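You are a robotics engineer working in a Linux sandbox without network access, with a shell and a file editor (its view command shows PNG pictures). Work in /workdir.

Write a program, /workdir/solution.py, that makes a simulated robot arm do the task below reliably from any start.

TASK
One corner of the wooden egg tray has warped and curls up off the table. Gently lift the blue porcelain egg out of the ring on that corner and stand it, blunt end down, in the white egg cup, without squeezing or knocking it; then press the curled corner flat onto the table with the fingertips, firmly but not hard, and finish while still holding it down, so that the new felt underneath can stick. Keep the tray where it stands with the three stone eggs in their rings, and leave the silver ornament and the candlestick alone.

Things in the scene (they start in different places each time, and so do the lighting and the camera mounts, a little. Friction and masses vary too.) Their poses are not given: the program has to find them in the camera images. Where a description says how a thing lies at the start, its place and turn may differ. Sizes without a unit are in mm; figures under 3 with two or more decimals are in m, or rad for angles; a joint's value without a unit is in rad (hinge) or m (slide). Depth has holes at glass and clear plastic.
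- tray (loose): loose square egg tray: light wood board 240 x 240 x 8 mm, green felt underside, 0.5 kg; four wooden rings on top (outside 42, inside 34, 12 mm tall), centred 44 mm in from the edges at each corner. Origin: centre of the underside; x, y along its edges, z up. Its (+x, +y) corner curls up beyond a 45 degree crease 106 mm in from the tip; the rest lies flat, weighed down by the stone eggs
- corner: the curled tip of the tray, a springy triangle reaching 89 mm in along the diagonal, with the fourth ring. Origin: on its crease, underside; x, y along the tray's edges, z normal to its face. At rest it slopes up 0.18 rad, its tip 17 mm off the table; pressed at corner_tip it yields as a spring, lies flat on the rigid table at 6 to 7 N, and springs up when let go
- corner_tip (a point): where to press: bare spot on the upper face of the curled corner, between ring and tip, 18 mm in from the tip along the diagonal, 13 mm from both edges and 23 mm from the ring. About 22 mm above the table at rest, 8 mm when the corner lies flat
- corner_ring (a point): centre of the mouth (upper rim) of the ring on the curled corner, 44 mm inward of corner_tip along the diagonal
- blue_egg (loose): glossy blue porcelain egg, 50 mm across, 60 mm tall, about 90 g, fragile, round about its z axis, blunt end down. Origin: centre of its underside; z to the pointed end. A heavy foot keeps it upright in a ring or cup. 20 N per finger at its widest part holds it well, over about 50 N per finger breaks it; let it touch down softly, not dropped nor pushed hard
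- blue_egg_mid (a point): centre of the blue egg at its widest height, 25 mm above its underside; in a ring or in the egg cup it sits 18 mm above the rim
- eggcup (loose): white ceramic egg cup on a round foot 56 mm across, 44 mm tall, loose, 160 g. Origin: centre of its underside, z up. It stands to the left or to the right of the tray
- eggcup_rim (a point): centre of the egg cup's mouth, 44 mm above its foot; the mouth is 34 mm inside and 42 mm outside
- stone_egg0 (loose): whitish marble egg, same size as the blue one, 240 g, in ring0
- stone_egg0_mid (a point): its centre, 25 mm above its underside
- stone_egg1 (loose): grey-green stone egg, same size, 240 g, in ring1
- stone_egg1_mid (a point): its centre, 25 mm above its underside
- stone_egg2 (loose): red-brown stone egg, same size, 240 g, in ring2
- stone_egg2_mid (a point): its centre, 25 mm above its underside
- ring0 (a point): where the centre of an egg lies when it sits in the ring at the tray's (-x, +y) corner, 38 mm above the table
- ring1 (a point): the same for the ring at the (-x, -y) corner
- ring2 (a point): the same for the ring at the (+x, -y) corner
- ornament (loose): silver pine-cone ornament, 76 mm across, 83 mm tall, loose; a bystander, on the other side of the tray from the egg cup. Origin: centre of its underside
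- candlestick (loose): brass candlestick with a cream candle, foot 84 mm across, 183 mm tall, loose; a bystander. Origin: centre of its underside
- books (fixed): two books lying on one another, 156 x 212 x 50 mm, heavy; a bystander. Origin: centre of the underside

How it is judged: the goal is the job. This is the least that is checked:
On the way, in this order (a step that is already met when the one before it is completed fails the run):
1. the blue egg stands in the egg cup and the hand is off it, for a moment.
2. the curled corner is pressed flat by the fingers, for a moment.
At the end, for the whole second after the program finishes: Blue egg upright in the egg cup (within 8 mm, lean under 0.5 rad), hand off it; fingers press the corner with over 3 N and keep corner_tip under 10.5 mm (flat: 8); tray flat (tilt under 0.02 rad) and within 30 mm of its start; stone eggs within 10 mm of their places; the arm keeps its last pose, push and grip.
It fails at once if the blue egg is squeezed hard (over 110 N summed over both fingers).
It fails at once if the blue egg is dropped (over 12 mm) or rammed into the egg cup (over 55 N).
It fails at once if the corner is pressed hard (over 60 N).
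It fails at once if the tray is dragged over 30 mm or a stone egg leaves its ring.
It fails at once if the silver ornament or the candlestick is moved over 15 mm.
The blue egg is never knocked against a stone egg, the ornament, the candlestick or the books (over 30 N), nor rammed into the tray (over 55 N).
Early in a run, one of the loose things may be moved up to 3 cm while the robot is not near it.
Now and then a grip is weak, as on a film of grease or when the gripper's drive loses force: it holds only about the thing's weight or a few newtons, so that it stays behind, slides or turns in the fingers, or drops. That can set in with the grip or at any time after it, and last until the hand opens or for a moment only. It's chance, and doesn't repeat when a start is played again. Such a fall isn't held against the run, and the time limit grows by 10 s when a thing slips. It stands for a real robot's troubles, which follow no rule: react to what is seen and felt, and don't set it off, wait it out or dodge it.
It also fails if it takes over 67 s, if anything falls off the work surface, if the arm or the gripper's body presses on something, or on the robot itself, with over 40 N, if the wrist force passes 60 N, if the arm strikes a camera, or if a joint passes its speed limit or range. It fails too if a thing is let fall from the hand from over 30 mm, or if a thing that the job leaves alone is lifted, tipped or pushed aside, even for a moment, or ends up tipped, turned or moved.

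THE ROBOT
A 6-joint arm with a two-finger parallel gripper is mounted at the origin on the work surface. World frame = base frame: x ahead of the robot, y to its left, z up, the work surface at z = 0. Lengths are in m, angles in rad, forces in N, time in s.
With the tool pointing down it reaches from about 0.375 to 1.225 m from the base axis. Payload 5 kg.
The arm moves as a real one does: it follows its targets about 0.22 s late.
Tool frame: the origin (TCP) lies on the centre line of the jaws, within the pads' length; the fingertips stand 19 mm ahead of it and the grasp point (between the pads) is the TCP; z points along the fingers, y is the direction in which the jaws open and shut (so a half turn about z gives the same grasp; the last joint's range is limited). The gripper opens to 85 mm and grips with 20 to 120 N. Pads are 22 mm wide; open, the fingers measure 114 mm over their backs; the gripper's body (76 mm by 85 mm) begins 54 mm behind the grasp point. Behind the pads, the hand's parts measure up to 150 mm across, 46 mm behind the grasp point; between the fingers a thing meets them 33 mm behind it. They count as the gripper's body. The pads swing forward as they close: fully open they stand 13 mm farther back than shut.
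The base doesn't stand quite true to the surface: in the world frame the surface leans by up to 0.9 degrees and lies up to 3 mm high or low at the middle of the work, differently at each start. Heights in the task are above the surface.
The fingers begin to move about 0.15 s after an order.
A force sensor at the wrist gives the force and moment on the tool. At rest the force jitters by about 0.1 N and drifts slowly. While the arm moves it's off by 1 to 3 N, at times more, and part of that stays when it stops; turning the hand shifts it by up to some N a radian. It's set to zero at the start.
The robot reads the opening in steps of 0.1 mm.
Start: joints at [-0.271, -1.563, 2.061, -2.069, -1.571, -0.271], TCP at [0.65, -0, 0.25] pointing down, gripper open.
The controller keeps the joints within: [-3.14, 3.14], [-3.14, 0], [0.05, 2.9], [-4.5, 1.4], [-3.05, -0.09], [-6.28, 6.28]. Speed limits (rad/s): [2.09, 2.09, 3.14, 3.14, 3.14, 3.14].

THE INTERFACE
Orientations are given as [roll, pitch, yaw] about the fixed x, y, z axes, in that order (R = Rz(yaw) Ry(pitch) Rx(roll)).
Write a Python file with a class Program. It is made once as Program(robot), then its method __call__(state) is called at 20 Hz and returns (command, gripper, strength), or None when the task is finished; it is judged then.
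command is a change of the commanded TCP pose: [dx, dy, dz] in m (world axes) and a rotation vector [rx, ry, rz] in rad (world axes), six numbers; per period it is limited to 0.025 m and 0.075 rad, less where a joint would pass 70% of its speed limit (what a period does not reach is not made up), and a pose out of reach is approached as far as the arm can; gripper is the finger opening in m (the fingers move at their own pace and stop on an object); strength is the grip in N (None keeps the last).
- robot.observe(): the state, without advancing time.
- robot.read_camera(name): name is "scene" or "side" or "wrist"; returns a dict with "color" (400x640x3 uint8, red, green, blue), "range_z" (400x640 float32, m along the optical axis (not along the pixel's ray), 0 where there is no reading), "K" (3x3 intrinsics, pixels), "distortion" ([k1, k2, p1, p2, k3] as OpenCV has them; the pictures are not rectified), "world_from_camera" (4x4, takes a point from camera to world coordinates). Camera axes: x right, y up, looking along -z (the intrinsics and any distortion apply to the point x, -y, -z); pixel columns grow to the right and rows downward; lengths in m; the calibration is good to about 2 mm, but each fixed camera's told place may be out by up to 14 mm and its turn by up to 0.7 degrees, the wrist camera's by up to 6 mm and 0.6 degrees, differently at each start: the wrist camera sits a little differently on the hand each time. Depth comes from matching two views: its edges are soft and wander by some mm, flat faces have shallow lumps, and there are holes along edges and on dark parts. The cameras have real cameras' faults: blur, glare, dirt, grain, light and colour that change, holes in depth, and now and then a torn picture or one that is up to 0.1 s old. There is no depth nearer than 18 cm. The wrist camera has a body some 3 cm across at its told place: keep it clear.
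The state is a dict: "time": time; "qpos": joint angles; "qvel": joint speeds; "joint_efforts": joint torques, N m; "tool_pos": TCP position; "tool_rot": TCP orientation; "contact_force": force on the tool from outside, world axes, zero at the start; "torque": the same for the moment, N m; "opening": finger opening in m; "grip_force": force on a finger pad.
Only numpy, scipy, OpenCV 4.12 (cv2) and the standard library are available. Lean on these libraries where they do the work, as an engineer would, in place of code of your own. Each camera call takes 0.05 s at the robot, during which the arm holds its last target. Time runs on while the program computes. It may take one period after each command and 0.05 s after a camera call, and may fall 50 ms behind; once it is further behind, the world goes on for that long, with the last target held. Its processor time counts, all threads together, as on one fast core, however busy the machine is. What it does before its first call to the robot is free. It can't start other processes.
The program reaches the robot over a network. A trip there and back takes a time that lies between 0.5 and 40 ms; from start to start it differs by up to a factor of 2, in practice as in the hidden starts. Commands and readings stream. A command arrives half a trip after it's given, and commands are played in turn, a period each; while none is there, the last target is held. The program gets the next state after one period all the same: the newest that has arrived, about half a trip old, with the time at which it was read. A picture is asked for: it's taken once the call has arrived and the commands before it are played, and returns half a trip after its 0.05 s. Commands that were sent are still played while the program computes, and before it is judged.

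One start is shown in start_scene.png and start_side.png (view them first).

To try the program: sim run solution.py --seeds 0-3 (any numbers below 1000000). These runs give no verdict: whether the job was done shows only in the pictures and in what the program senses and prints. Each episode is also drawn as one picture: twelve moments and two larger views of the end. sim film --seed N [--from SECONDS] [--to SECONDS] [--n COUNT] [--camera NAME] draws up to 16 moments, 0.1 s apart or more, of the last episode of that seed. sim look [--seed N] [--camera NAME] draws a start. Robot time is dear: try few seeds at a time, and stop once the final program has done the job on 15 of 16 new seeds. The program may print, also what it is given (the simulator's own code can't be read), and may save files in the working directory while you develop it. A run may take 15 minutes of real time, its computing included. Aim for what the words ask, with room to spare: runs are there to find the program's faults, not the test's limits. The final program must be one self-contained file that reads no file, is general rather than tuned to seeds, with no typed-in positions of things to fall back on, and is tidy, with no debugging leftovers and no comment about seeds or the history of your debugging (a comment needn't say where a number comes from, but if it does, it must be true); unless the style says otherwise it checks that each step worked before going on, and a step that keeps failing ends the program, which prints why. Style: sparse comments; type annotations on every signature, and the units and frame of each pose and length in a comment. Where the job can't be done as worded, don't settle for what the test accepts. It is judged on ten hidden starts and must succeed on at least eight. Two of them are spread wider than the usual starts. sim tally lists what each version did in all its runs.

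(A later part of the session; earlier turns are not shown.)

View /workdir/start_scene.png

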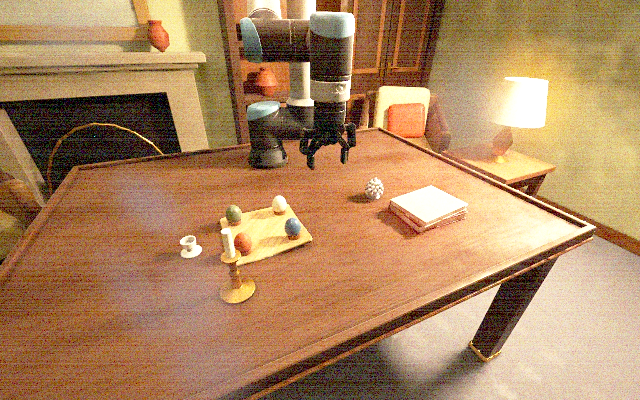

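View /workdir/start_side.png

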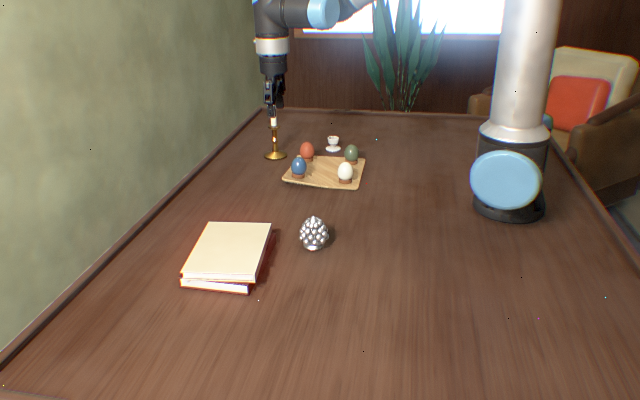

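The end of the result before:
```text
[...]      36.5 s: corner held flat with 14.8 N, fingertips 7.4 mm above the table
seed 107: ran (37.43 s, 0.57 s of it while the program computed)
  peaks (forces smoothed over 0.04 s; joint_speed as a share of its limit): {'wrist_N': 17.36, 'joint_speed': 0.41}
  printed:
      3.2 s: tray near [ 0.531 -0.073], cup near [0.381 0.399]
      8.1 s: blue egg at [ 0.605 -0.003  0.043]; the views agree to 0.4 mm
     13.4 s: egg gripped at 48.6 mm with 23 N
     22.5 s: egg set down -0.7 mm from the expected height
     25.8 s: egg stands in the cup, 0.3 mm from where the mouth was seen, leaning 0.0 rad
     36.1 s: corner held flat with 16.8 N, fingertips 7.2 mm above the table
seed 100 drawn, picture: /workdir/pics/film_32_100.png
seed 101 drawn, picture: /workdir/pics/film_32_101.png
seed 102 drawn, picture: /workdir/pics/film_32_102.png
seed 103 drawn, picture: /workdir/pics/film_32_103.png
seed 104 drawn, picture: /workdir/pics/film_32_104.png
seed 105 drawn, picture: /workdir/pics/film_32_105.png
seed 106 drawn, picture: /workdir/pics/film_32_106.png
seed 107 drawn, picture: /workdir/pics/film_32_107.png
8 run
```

```bash
cd /workdir; sim run solution.py --seeds 108-115; python3 - <<'E'
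import cv2,glob,numpy as np
for k,r in enumerate((range(100,108),range(108,116))):
    ims=[]
    for s in r:
        im=cv2.imread(sorted(glob.glob(f'pics/film_*_{s}.png'))[-1]); b=im[675:].copy(); b[:225,:300]=im[:225,:300]; cv2.putText(b,str(s),(320,40),0,1,(0,255,255),2); ims.append(b)
    cv2.imwrite(f'e{k}.png',np.vstack([np.hstack(ims[i:i+2]) for i in range(0,8,2)]))
E
```

View /workdir/e0.png

View /workdir/e1.png

```text
seed 108: ran (36.34 s, 0.28 s of it while the program computed)
  peaks (forces smoothed over 0.04 s; joint_speed as a share of its limit): {'wrist_N': 17.8, 'joint_speed': 0.41}
  printed:
      3.2 s: tray near [ 0.598 -0.111], cup near [0.417 0.197]
      8.0 s: blue egg at [ 0.498 -0.099  0.043]; the views agree to 0.4 mm
     13.7 s: egg gripped at 48.6 mm with 22 N
     22.5 s: egg set down +0.5 mm from the expected height
     25.7 s: egg stands in the cup, 0.6 mm from where the mouth was seen, leaning 0.0 rad
     35.0 s: corner held flat with 16.0 N, fingertips 8.3 mm above the table
seed 109: ran (39.09 s, 0.57 s of it while the program computed)
  peaks (forces smoothed over 0.04 s; joint_speed as a share of its limit): {'wrist_N': 19.34, 'joint_speed': 0.37}
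  printed:
      3.1 s: tray near [ 0.608 -0.063], cup near [ 0.573 -0.393]
      8.0 s: blue egg at [ 0.512 -0.104  0.048]; the views agree to 0.3 mm
     13.5 s: the grip is only 2 N, gripping again
     15.6 s: egg gripped at 48.6 mm with 23 N
     23.9 s: egg set down +0.1 mm from the expected height
     27.1 s: egg stands in the cup, 0.9 mm from where the mouth was seen, leaning 0.0 rad
     37.8 s: corner held flat with 15.3 N, fingertips 7.0 mm above the table
seed 110: ran (42.2 s, 0.32 s of it while the program computed)
  peaks (forces smoothed over 0.04 s; joint_speed as a share of its limit): {'wrist_N': 20.4, 'joint_speed': 0.57}
  printed:
      3.1 s: tray near [0.568 0.078], cup near [ 0.57  -0.263]
      8.0 s: blue egg at [0.478 0.131 0.044]; the views agree to 0.5 mm
     13.3 s: egg gripped at 48.6 mm with 22 N
     26.1 s: egg set down +0.5 mm from the expected height
     29.9 s: egg stands in the cup, 3.1 mm from where the mouth was seen, leaning 0.0 rad
     40.9 s: corner held flat with 15.0 N, fingertips 6.4 mm above the table
seed 111: ran (38.16 s, 0.64 s of it while the program computed)
  peaks (forces smoothed over 0.04 s; joint_speed as a share of its limit): {'wrist_N': 17.43, 'joint_speed': 0.43}
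  printed:
      3.2 s: tray near [ 0.569 -0.127], cup near [0.52  0.408]
      8.2 s: blue egg at [ 0.611 -0.035  0.047]; the views agree to 0.3 mm
     13.6 s: egg gripped at 48.6 mm with 23 N
     22.7 s: egg set down +0.5 mm from the expected height
     26.0 s: egg stands in the cup, 0.4 mm from where the mouth was seen, leaning 0.0 rad
     36.9 s: corner held flat with 16.5 N, fingertips 6.6 mm above the table
seed 112: ran (37.24 s, 0.23 s of it while the program computed)
  peaks (forces smoothed over 0.04 s; joint_speed as a share of its limit): {'wrist_N': 18.56, 'joint_speed': 0.33}
  printed:
      3.2 s: tray near [ 0.585 -0.004], cup near [0.563 0.446]
      8.0 s: blue egg at [0.487 0.043 0.04 ]; the views agree to 0.4 mm
     13.3 s: egg gripped at 48.6 mm with 23 N
     22.5 s: egg set down +0.2 mm from the expected height
     25.6 s: egg stands in the cup, 0.6 mm from where the mouth was seen, leaning 0.0 rad
     35.9 s: corner held flat with 17.1 N, fingertips 7.2 mm above the table
seed 113: ran (37.98 s, 0.3 s of it while the program computed)
  peaks (forces smoothed over 0.04 s; joint_speed as a share of its limit): {'wrist_N': 17.14, 'joint_speed': 0.37}
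  printed:
      3.2 s: tray near [ 0.511 -0.155], cup near [0.521 0.214]
      8.0 s: blue egg at [ 0.597 -0.2    0.044]; the views agree to 0.4 mm
     14.0 s: egg gripped at 48.6 mm with 23 N
     23.4 s: egg set down +0.8 mm from the expected height
     26.6 s: egg stands in the cup, 0.5 mm from where the mouth was seen, leaning 0.0 rad
     36.7 s: corner held flat with 17.0 N, fingertips 7.4 mm above the table
seed 114: ran (38.41 s, 0.28 s of it while the program computed)
  peaks (forces smoothed over 0.04 s; joint_speed as a share of its limit): {'wrist_N': 19.25, 'joint_speed': 0.39}
  printed:
      3.2 s: tray near [0.506 0.007], cup near [ 0.426 -0.367]
      8.0 s: blue egg at [0.58  0.079 0.041]; the views agree to 0.3 mm
     13.2 s: egg gripped at 48.6 mm with 23 N
     22.9 s: egg set down +0.2 mm from the expected height
     26.1 s: egg stands in the cup, 0.2 mm from where the mouth was seen, leaning 0.0 rad
     37.1 s: corner held flat with 16.4 N, fingertips 7.6 mm above the table
seed 115: ran (35.29 s, 0.38 s of it while the program computed)
  peaks (forces smoothed over 0.04 s; joint_speed as a share of its limit): {'wrist_N': 18.08, 'joint_speed': 0.31}
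  printed:
      3.2 s: tray near [ 0.577 -0.061], cup near [0.399 0.242]
      8.0 s: blue egg at [0.597 0.035 0.041]; the views agree to 0.3 mm
     13.2 s: egg gripped at 48.6 mm with 23 N
     21.2 s: egg set down +0.8 mm from the expected height
     24.5 s: egg stands in the cup, 0.4 mm from where the mouth was seen, leaning 0.0 rad
     34.0 s: corner held flat with 16.7 N, fingertips 8.3 mm above the table
seed 108 drawn, picture: /workdir/pics/film_40_108.png
seed 109 drawn, picture: /workdir/pics/film_40_109.png
seed 110 drawn, picture: /workdir/pics/film_40_110.png
seed 111 drawn, picture: /workdir/pics/film_40_111.png
seed 112 drawn, picture: /workdir/pics/film_40_112.png
seed 113 drawn, picture: /workdir/pics/film_40_113.png
seed 114 drawn, picture: /workdir/pics/film_40_114.png
seed 115 drawn, picture: /workdir/pics/film_40_115.png
8 run
```

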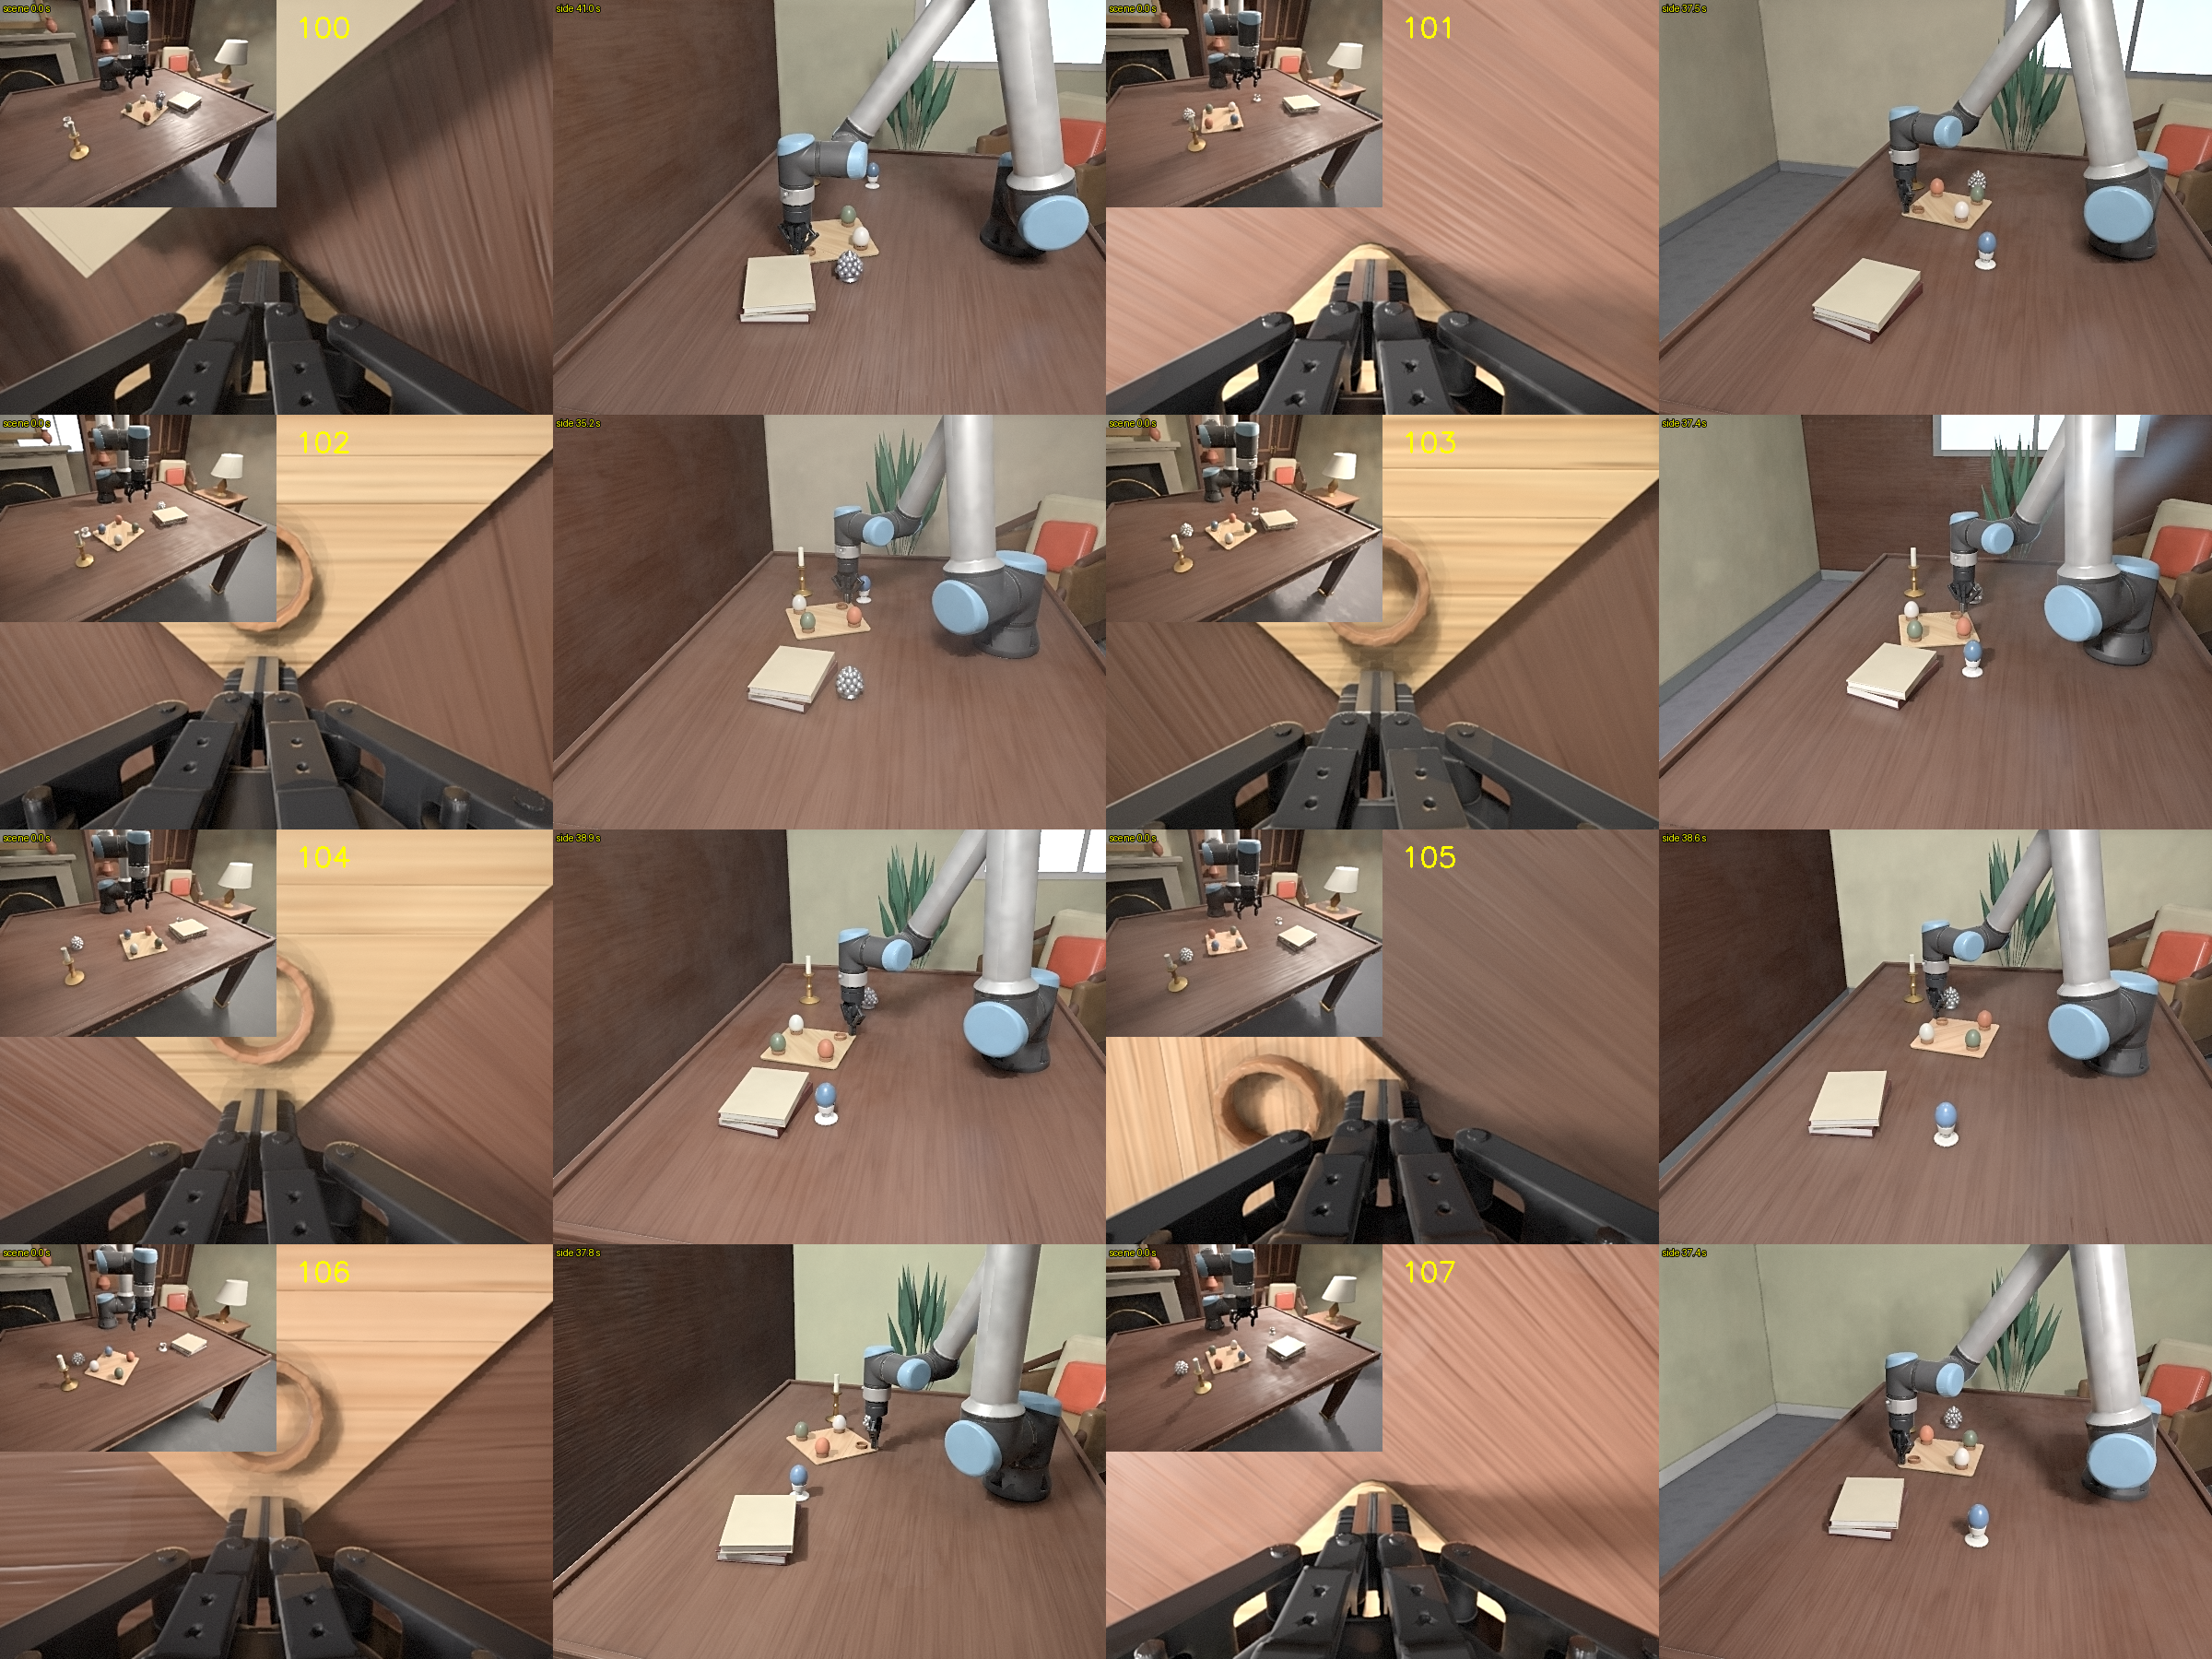

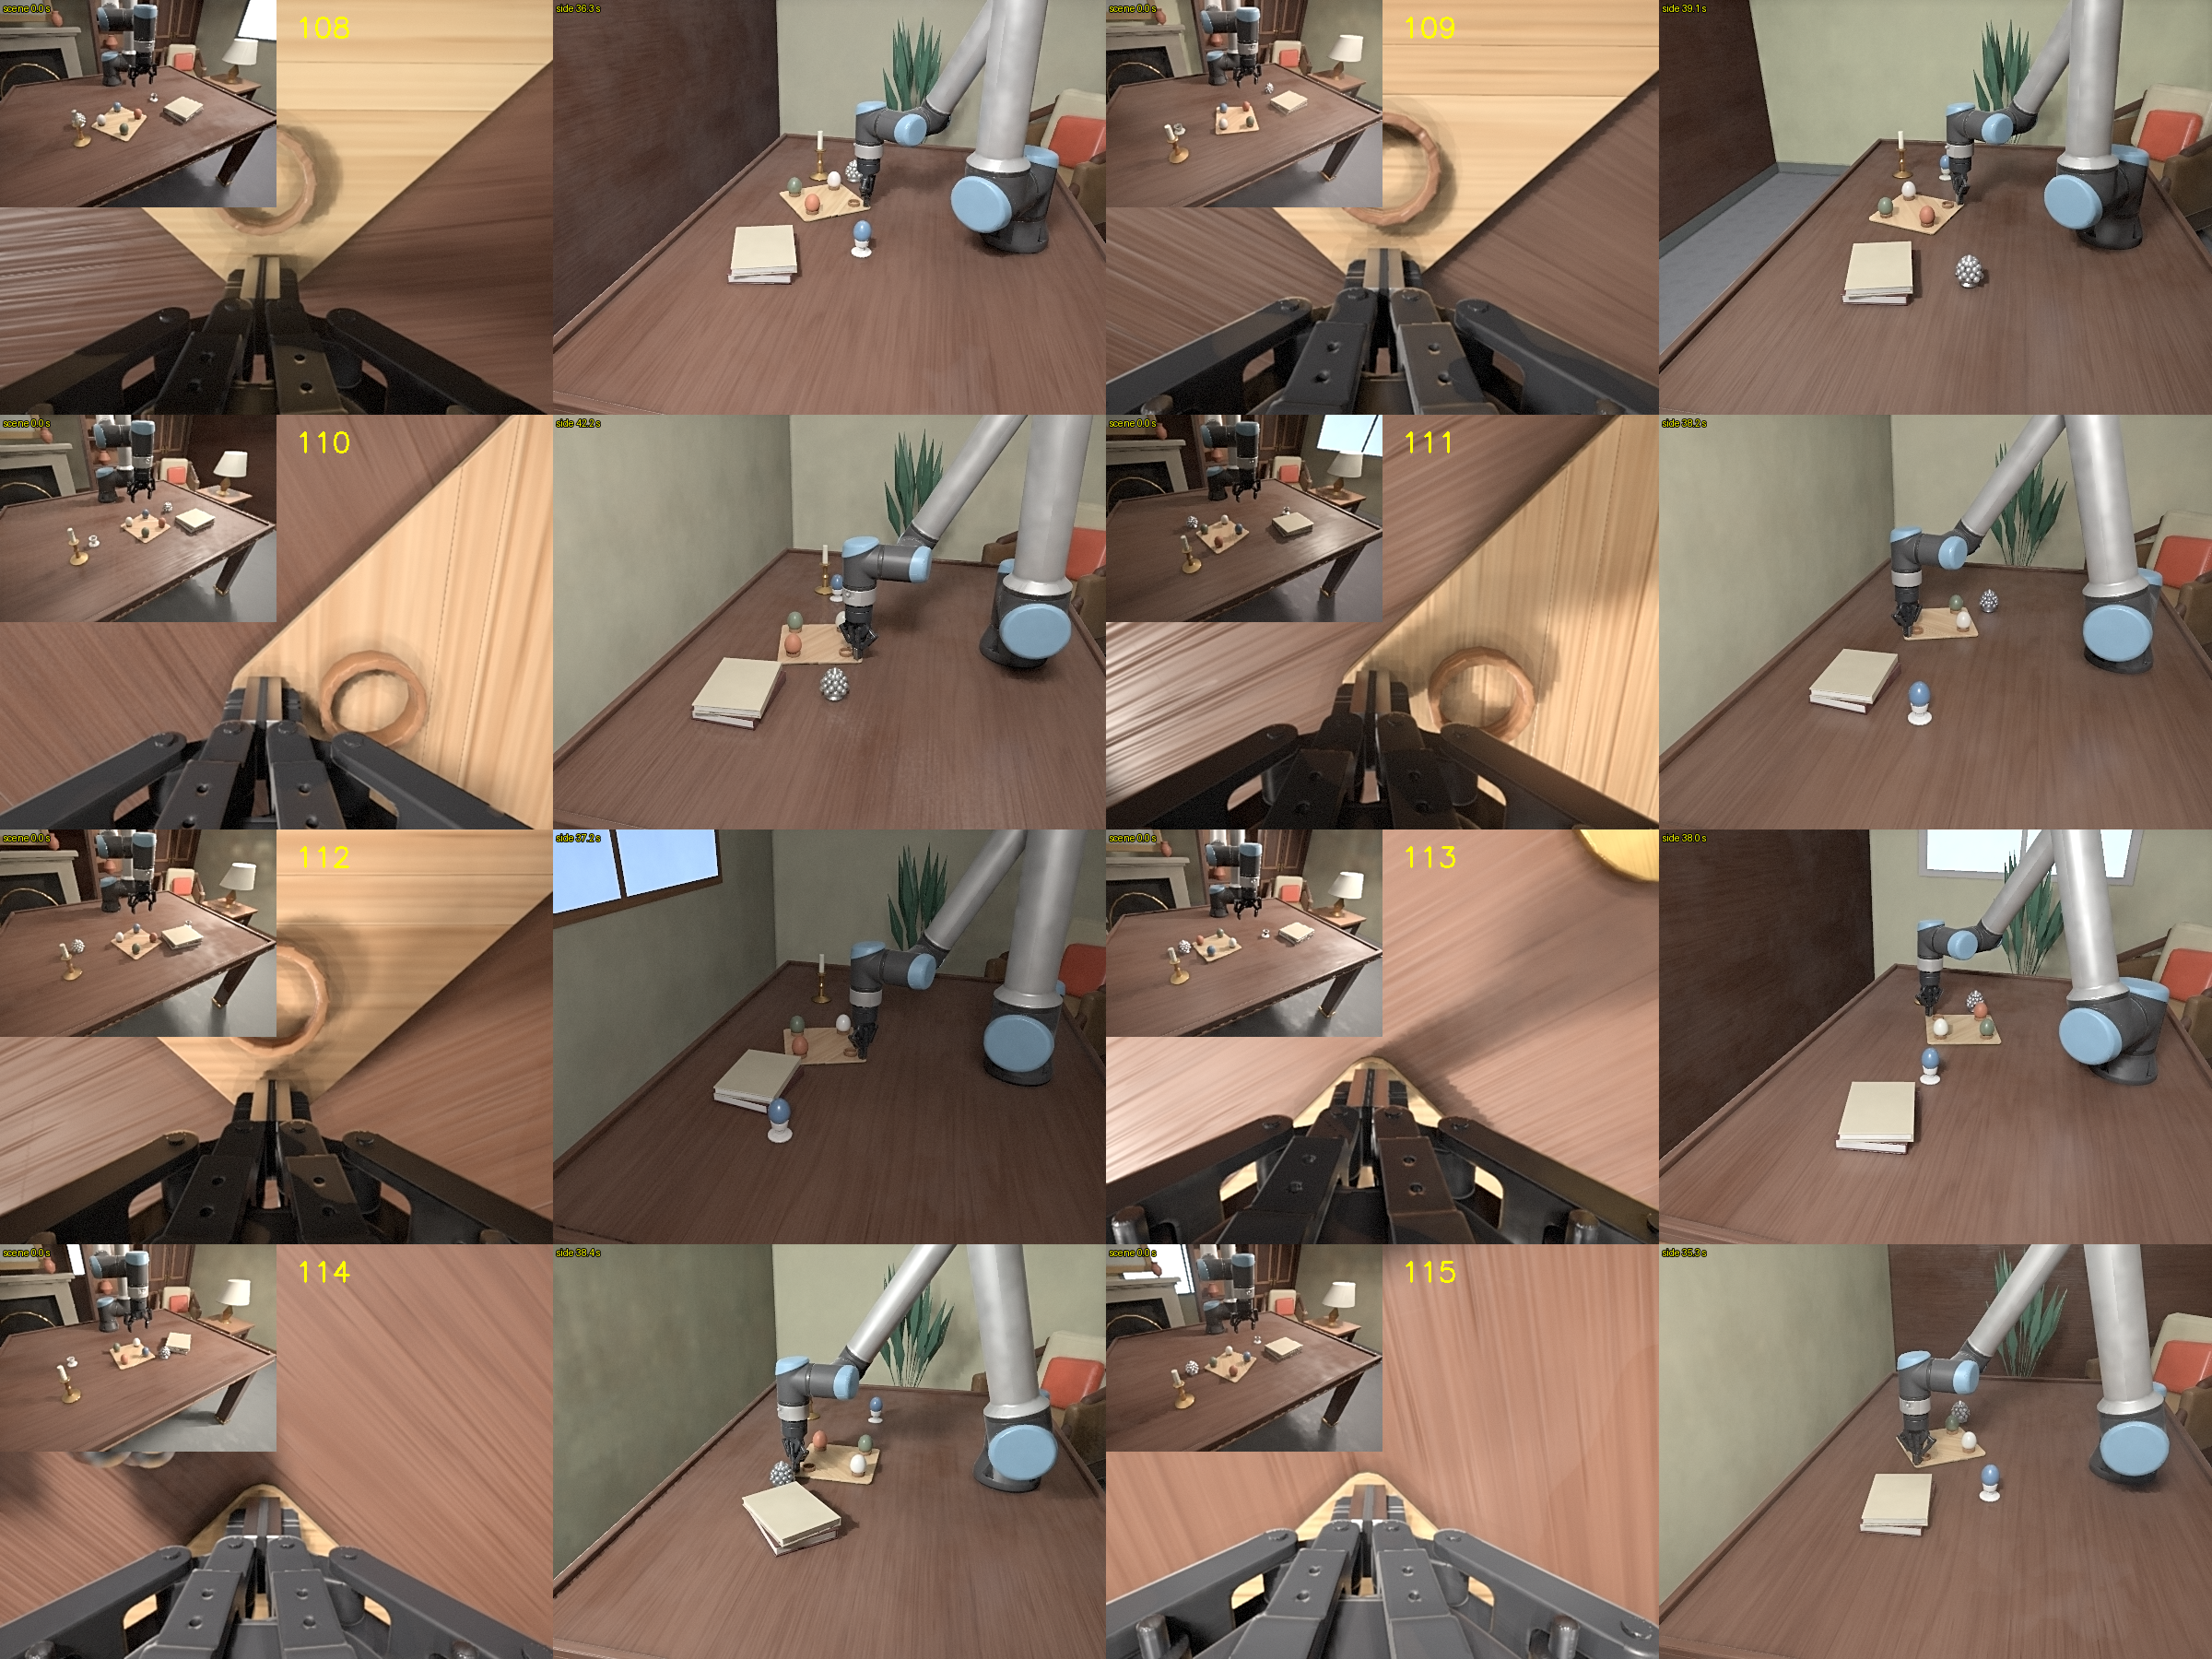

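```bash
cd /workdir; sim film --seed 110 --from 17 --to 32 --n 12; sim film --seed 114 --from 9 --to 37 --n 12 --camera side; sim tally solution.py
```

```text
picture: /workdir/pics/part_1_110.png
picture: /workdir/pics/part_2_114.png
version 1, probe.py: 4 runs, on seeds 0-3; peak wrist force 1 N, highest fall 0 mm, largest shift of a thing to be left alone 0 mm
version 2, dev.py: 3 runs, on seeds 0-2; peak wrist force 5 N, highest fall 0 mm, largest shift of a thing to be left alone 0 mm
version 3, dev.py: 4 runs, on seeds 2-5; peak wrist force 24 N, highest fall 0 mm, largest shift of a thing to be left alone 1 mm
version 4, drop.py: 4 runs, on seeds 4-7; peak wrist force 19 N, highest fall 93 mm, largest shift of a thing to be left alone 1 mm
version 5, drop.py: 6 runs, on seeds 6,8-12; peak wrist force 22 N, highest fall 104 mm, largest shift of a thing to be left alone 1 mm
version 6, drop.py: 3 runs, on seeds 6,8,13; peak wrist force 20 N, highest fall 2 mm, largest shift of a thing to be left alone 1 mm
version 7, solution.py as it stands: 16 runs, on seeds 100-115; peak wrist force 22 N, highest fall 0 mm, largest shift of a thing to be left alone 1 mm
```

View /workdir/pics/part_1_110.png

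View /workdir/pics/part_2_114.png

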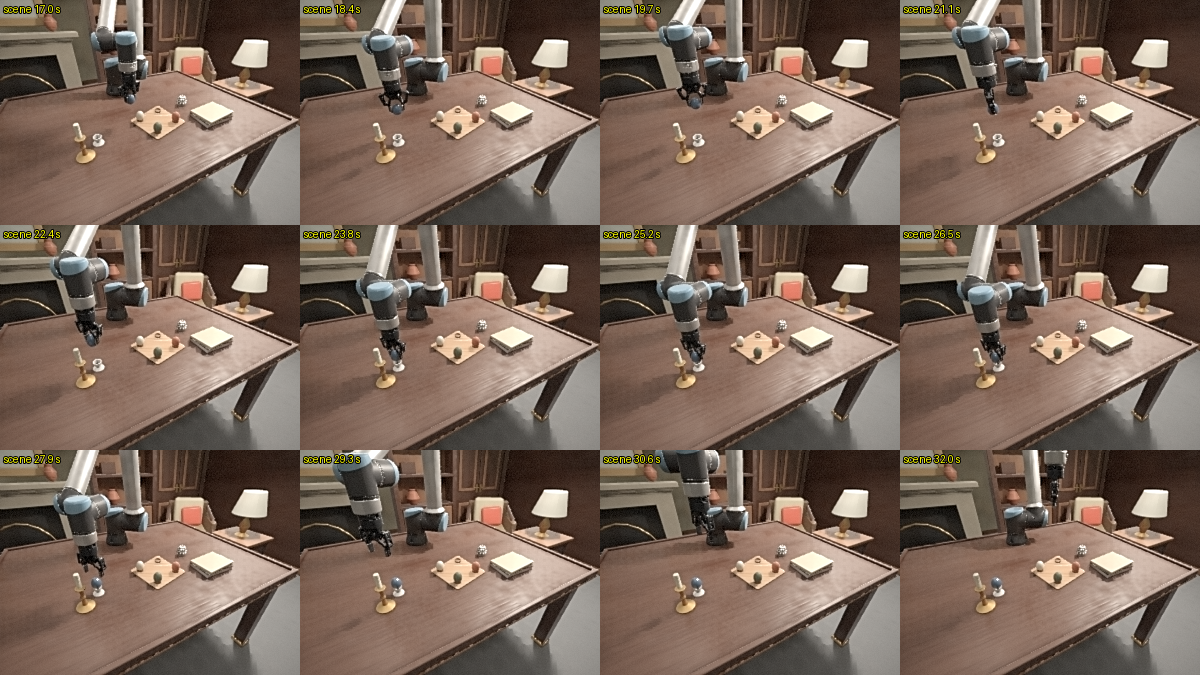

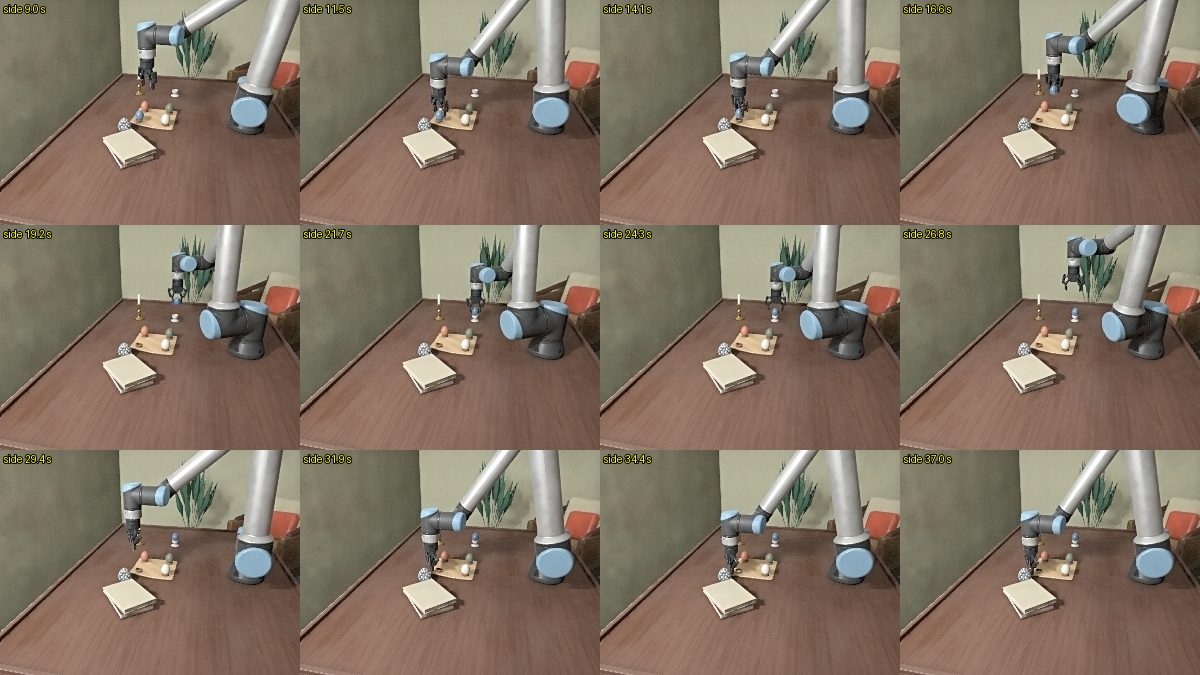

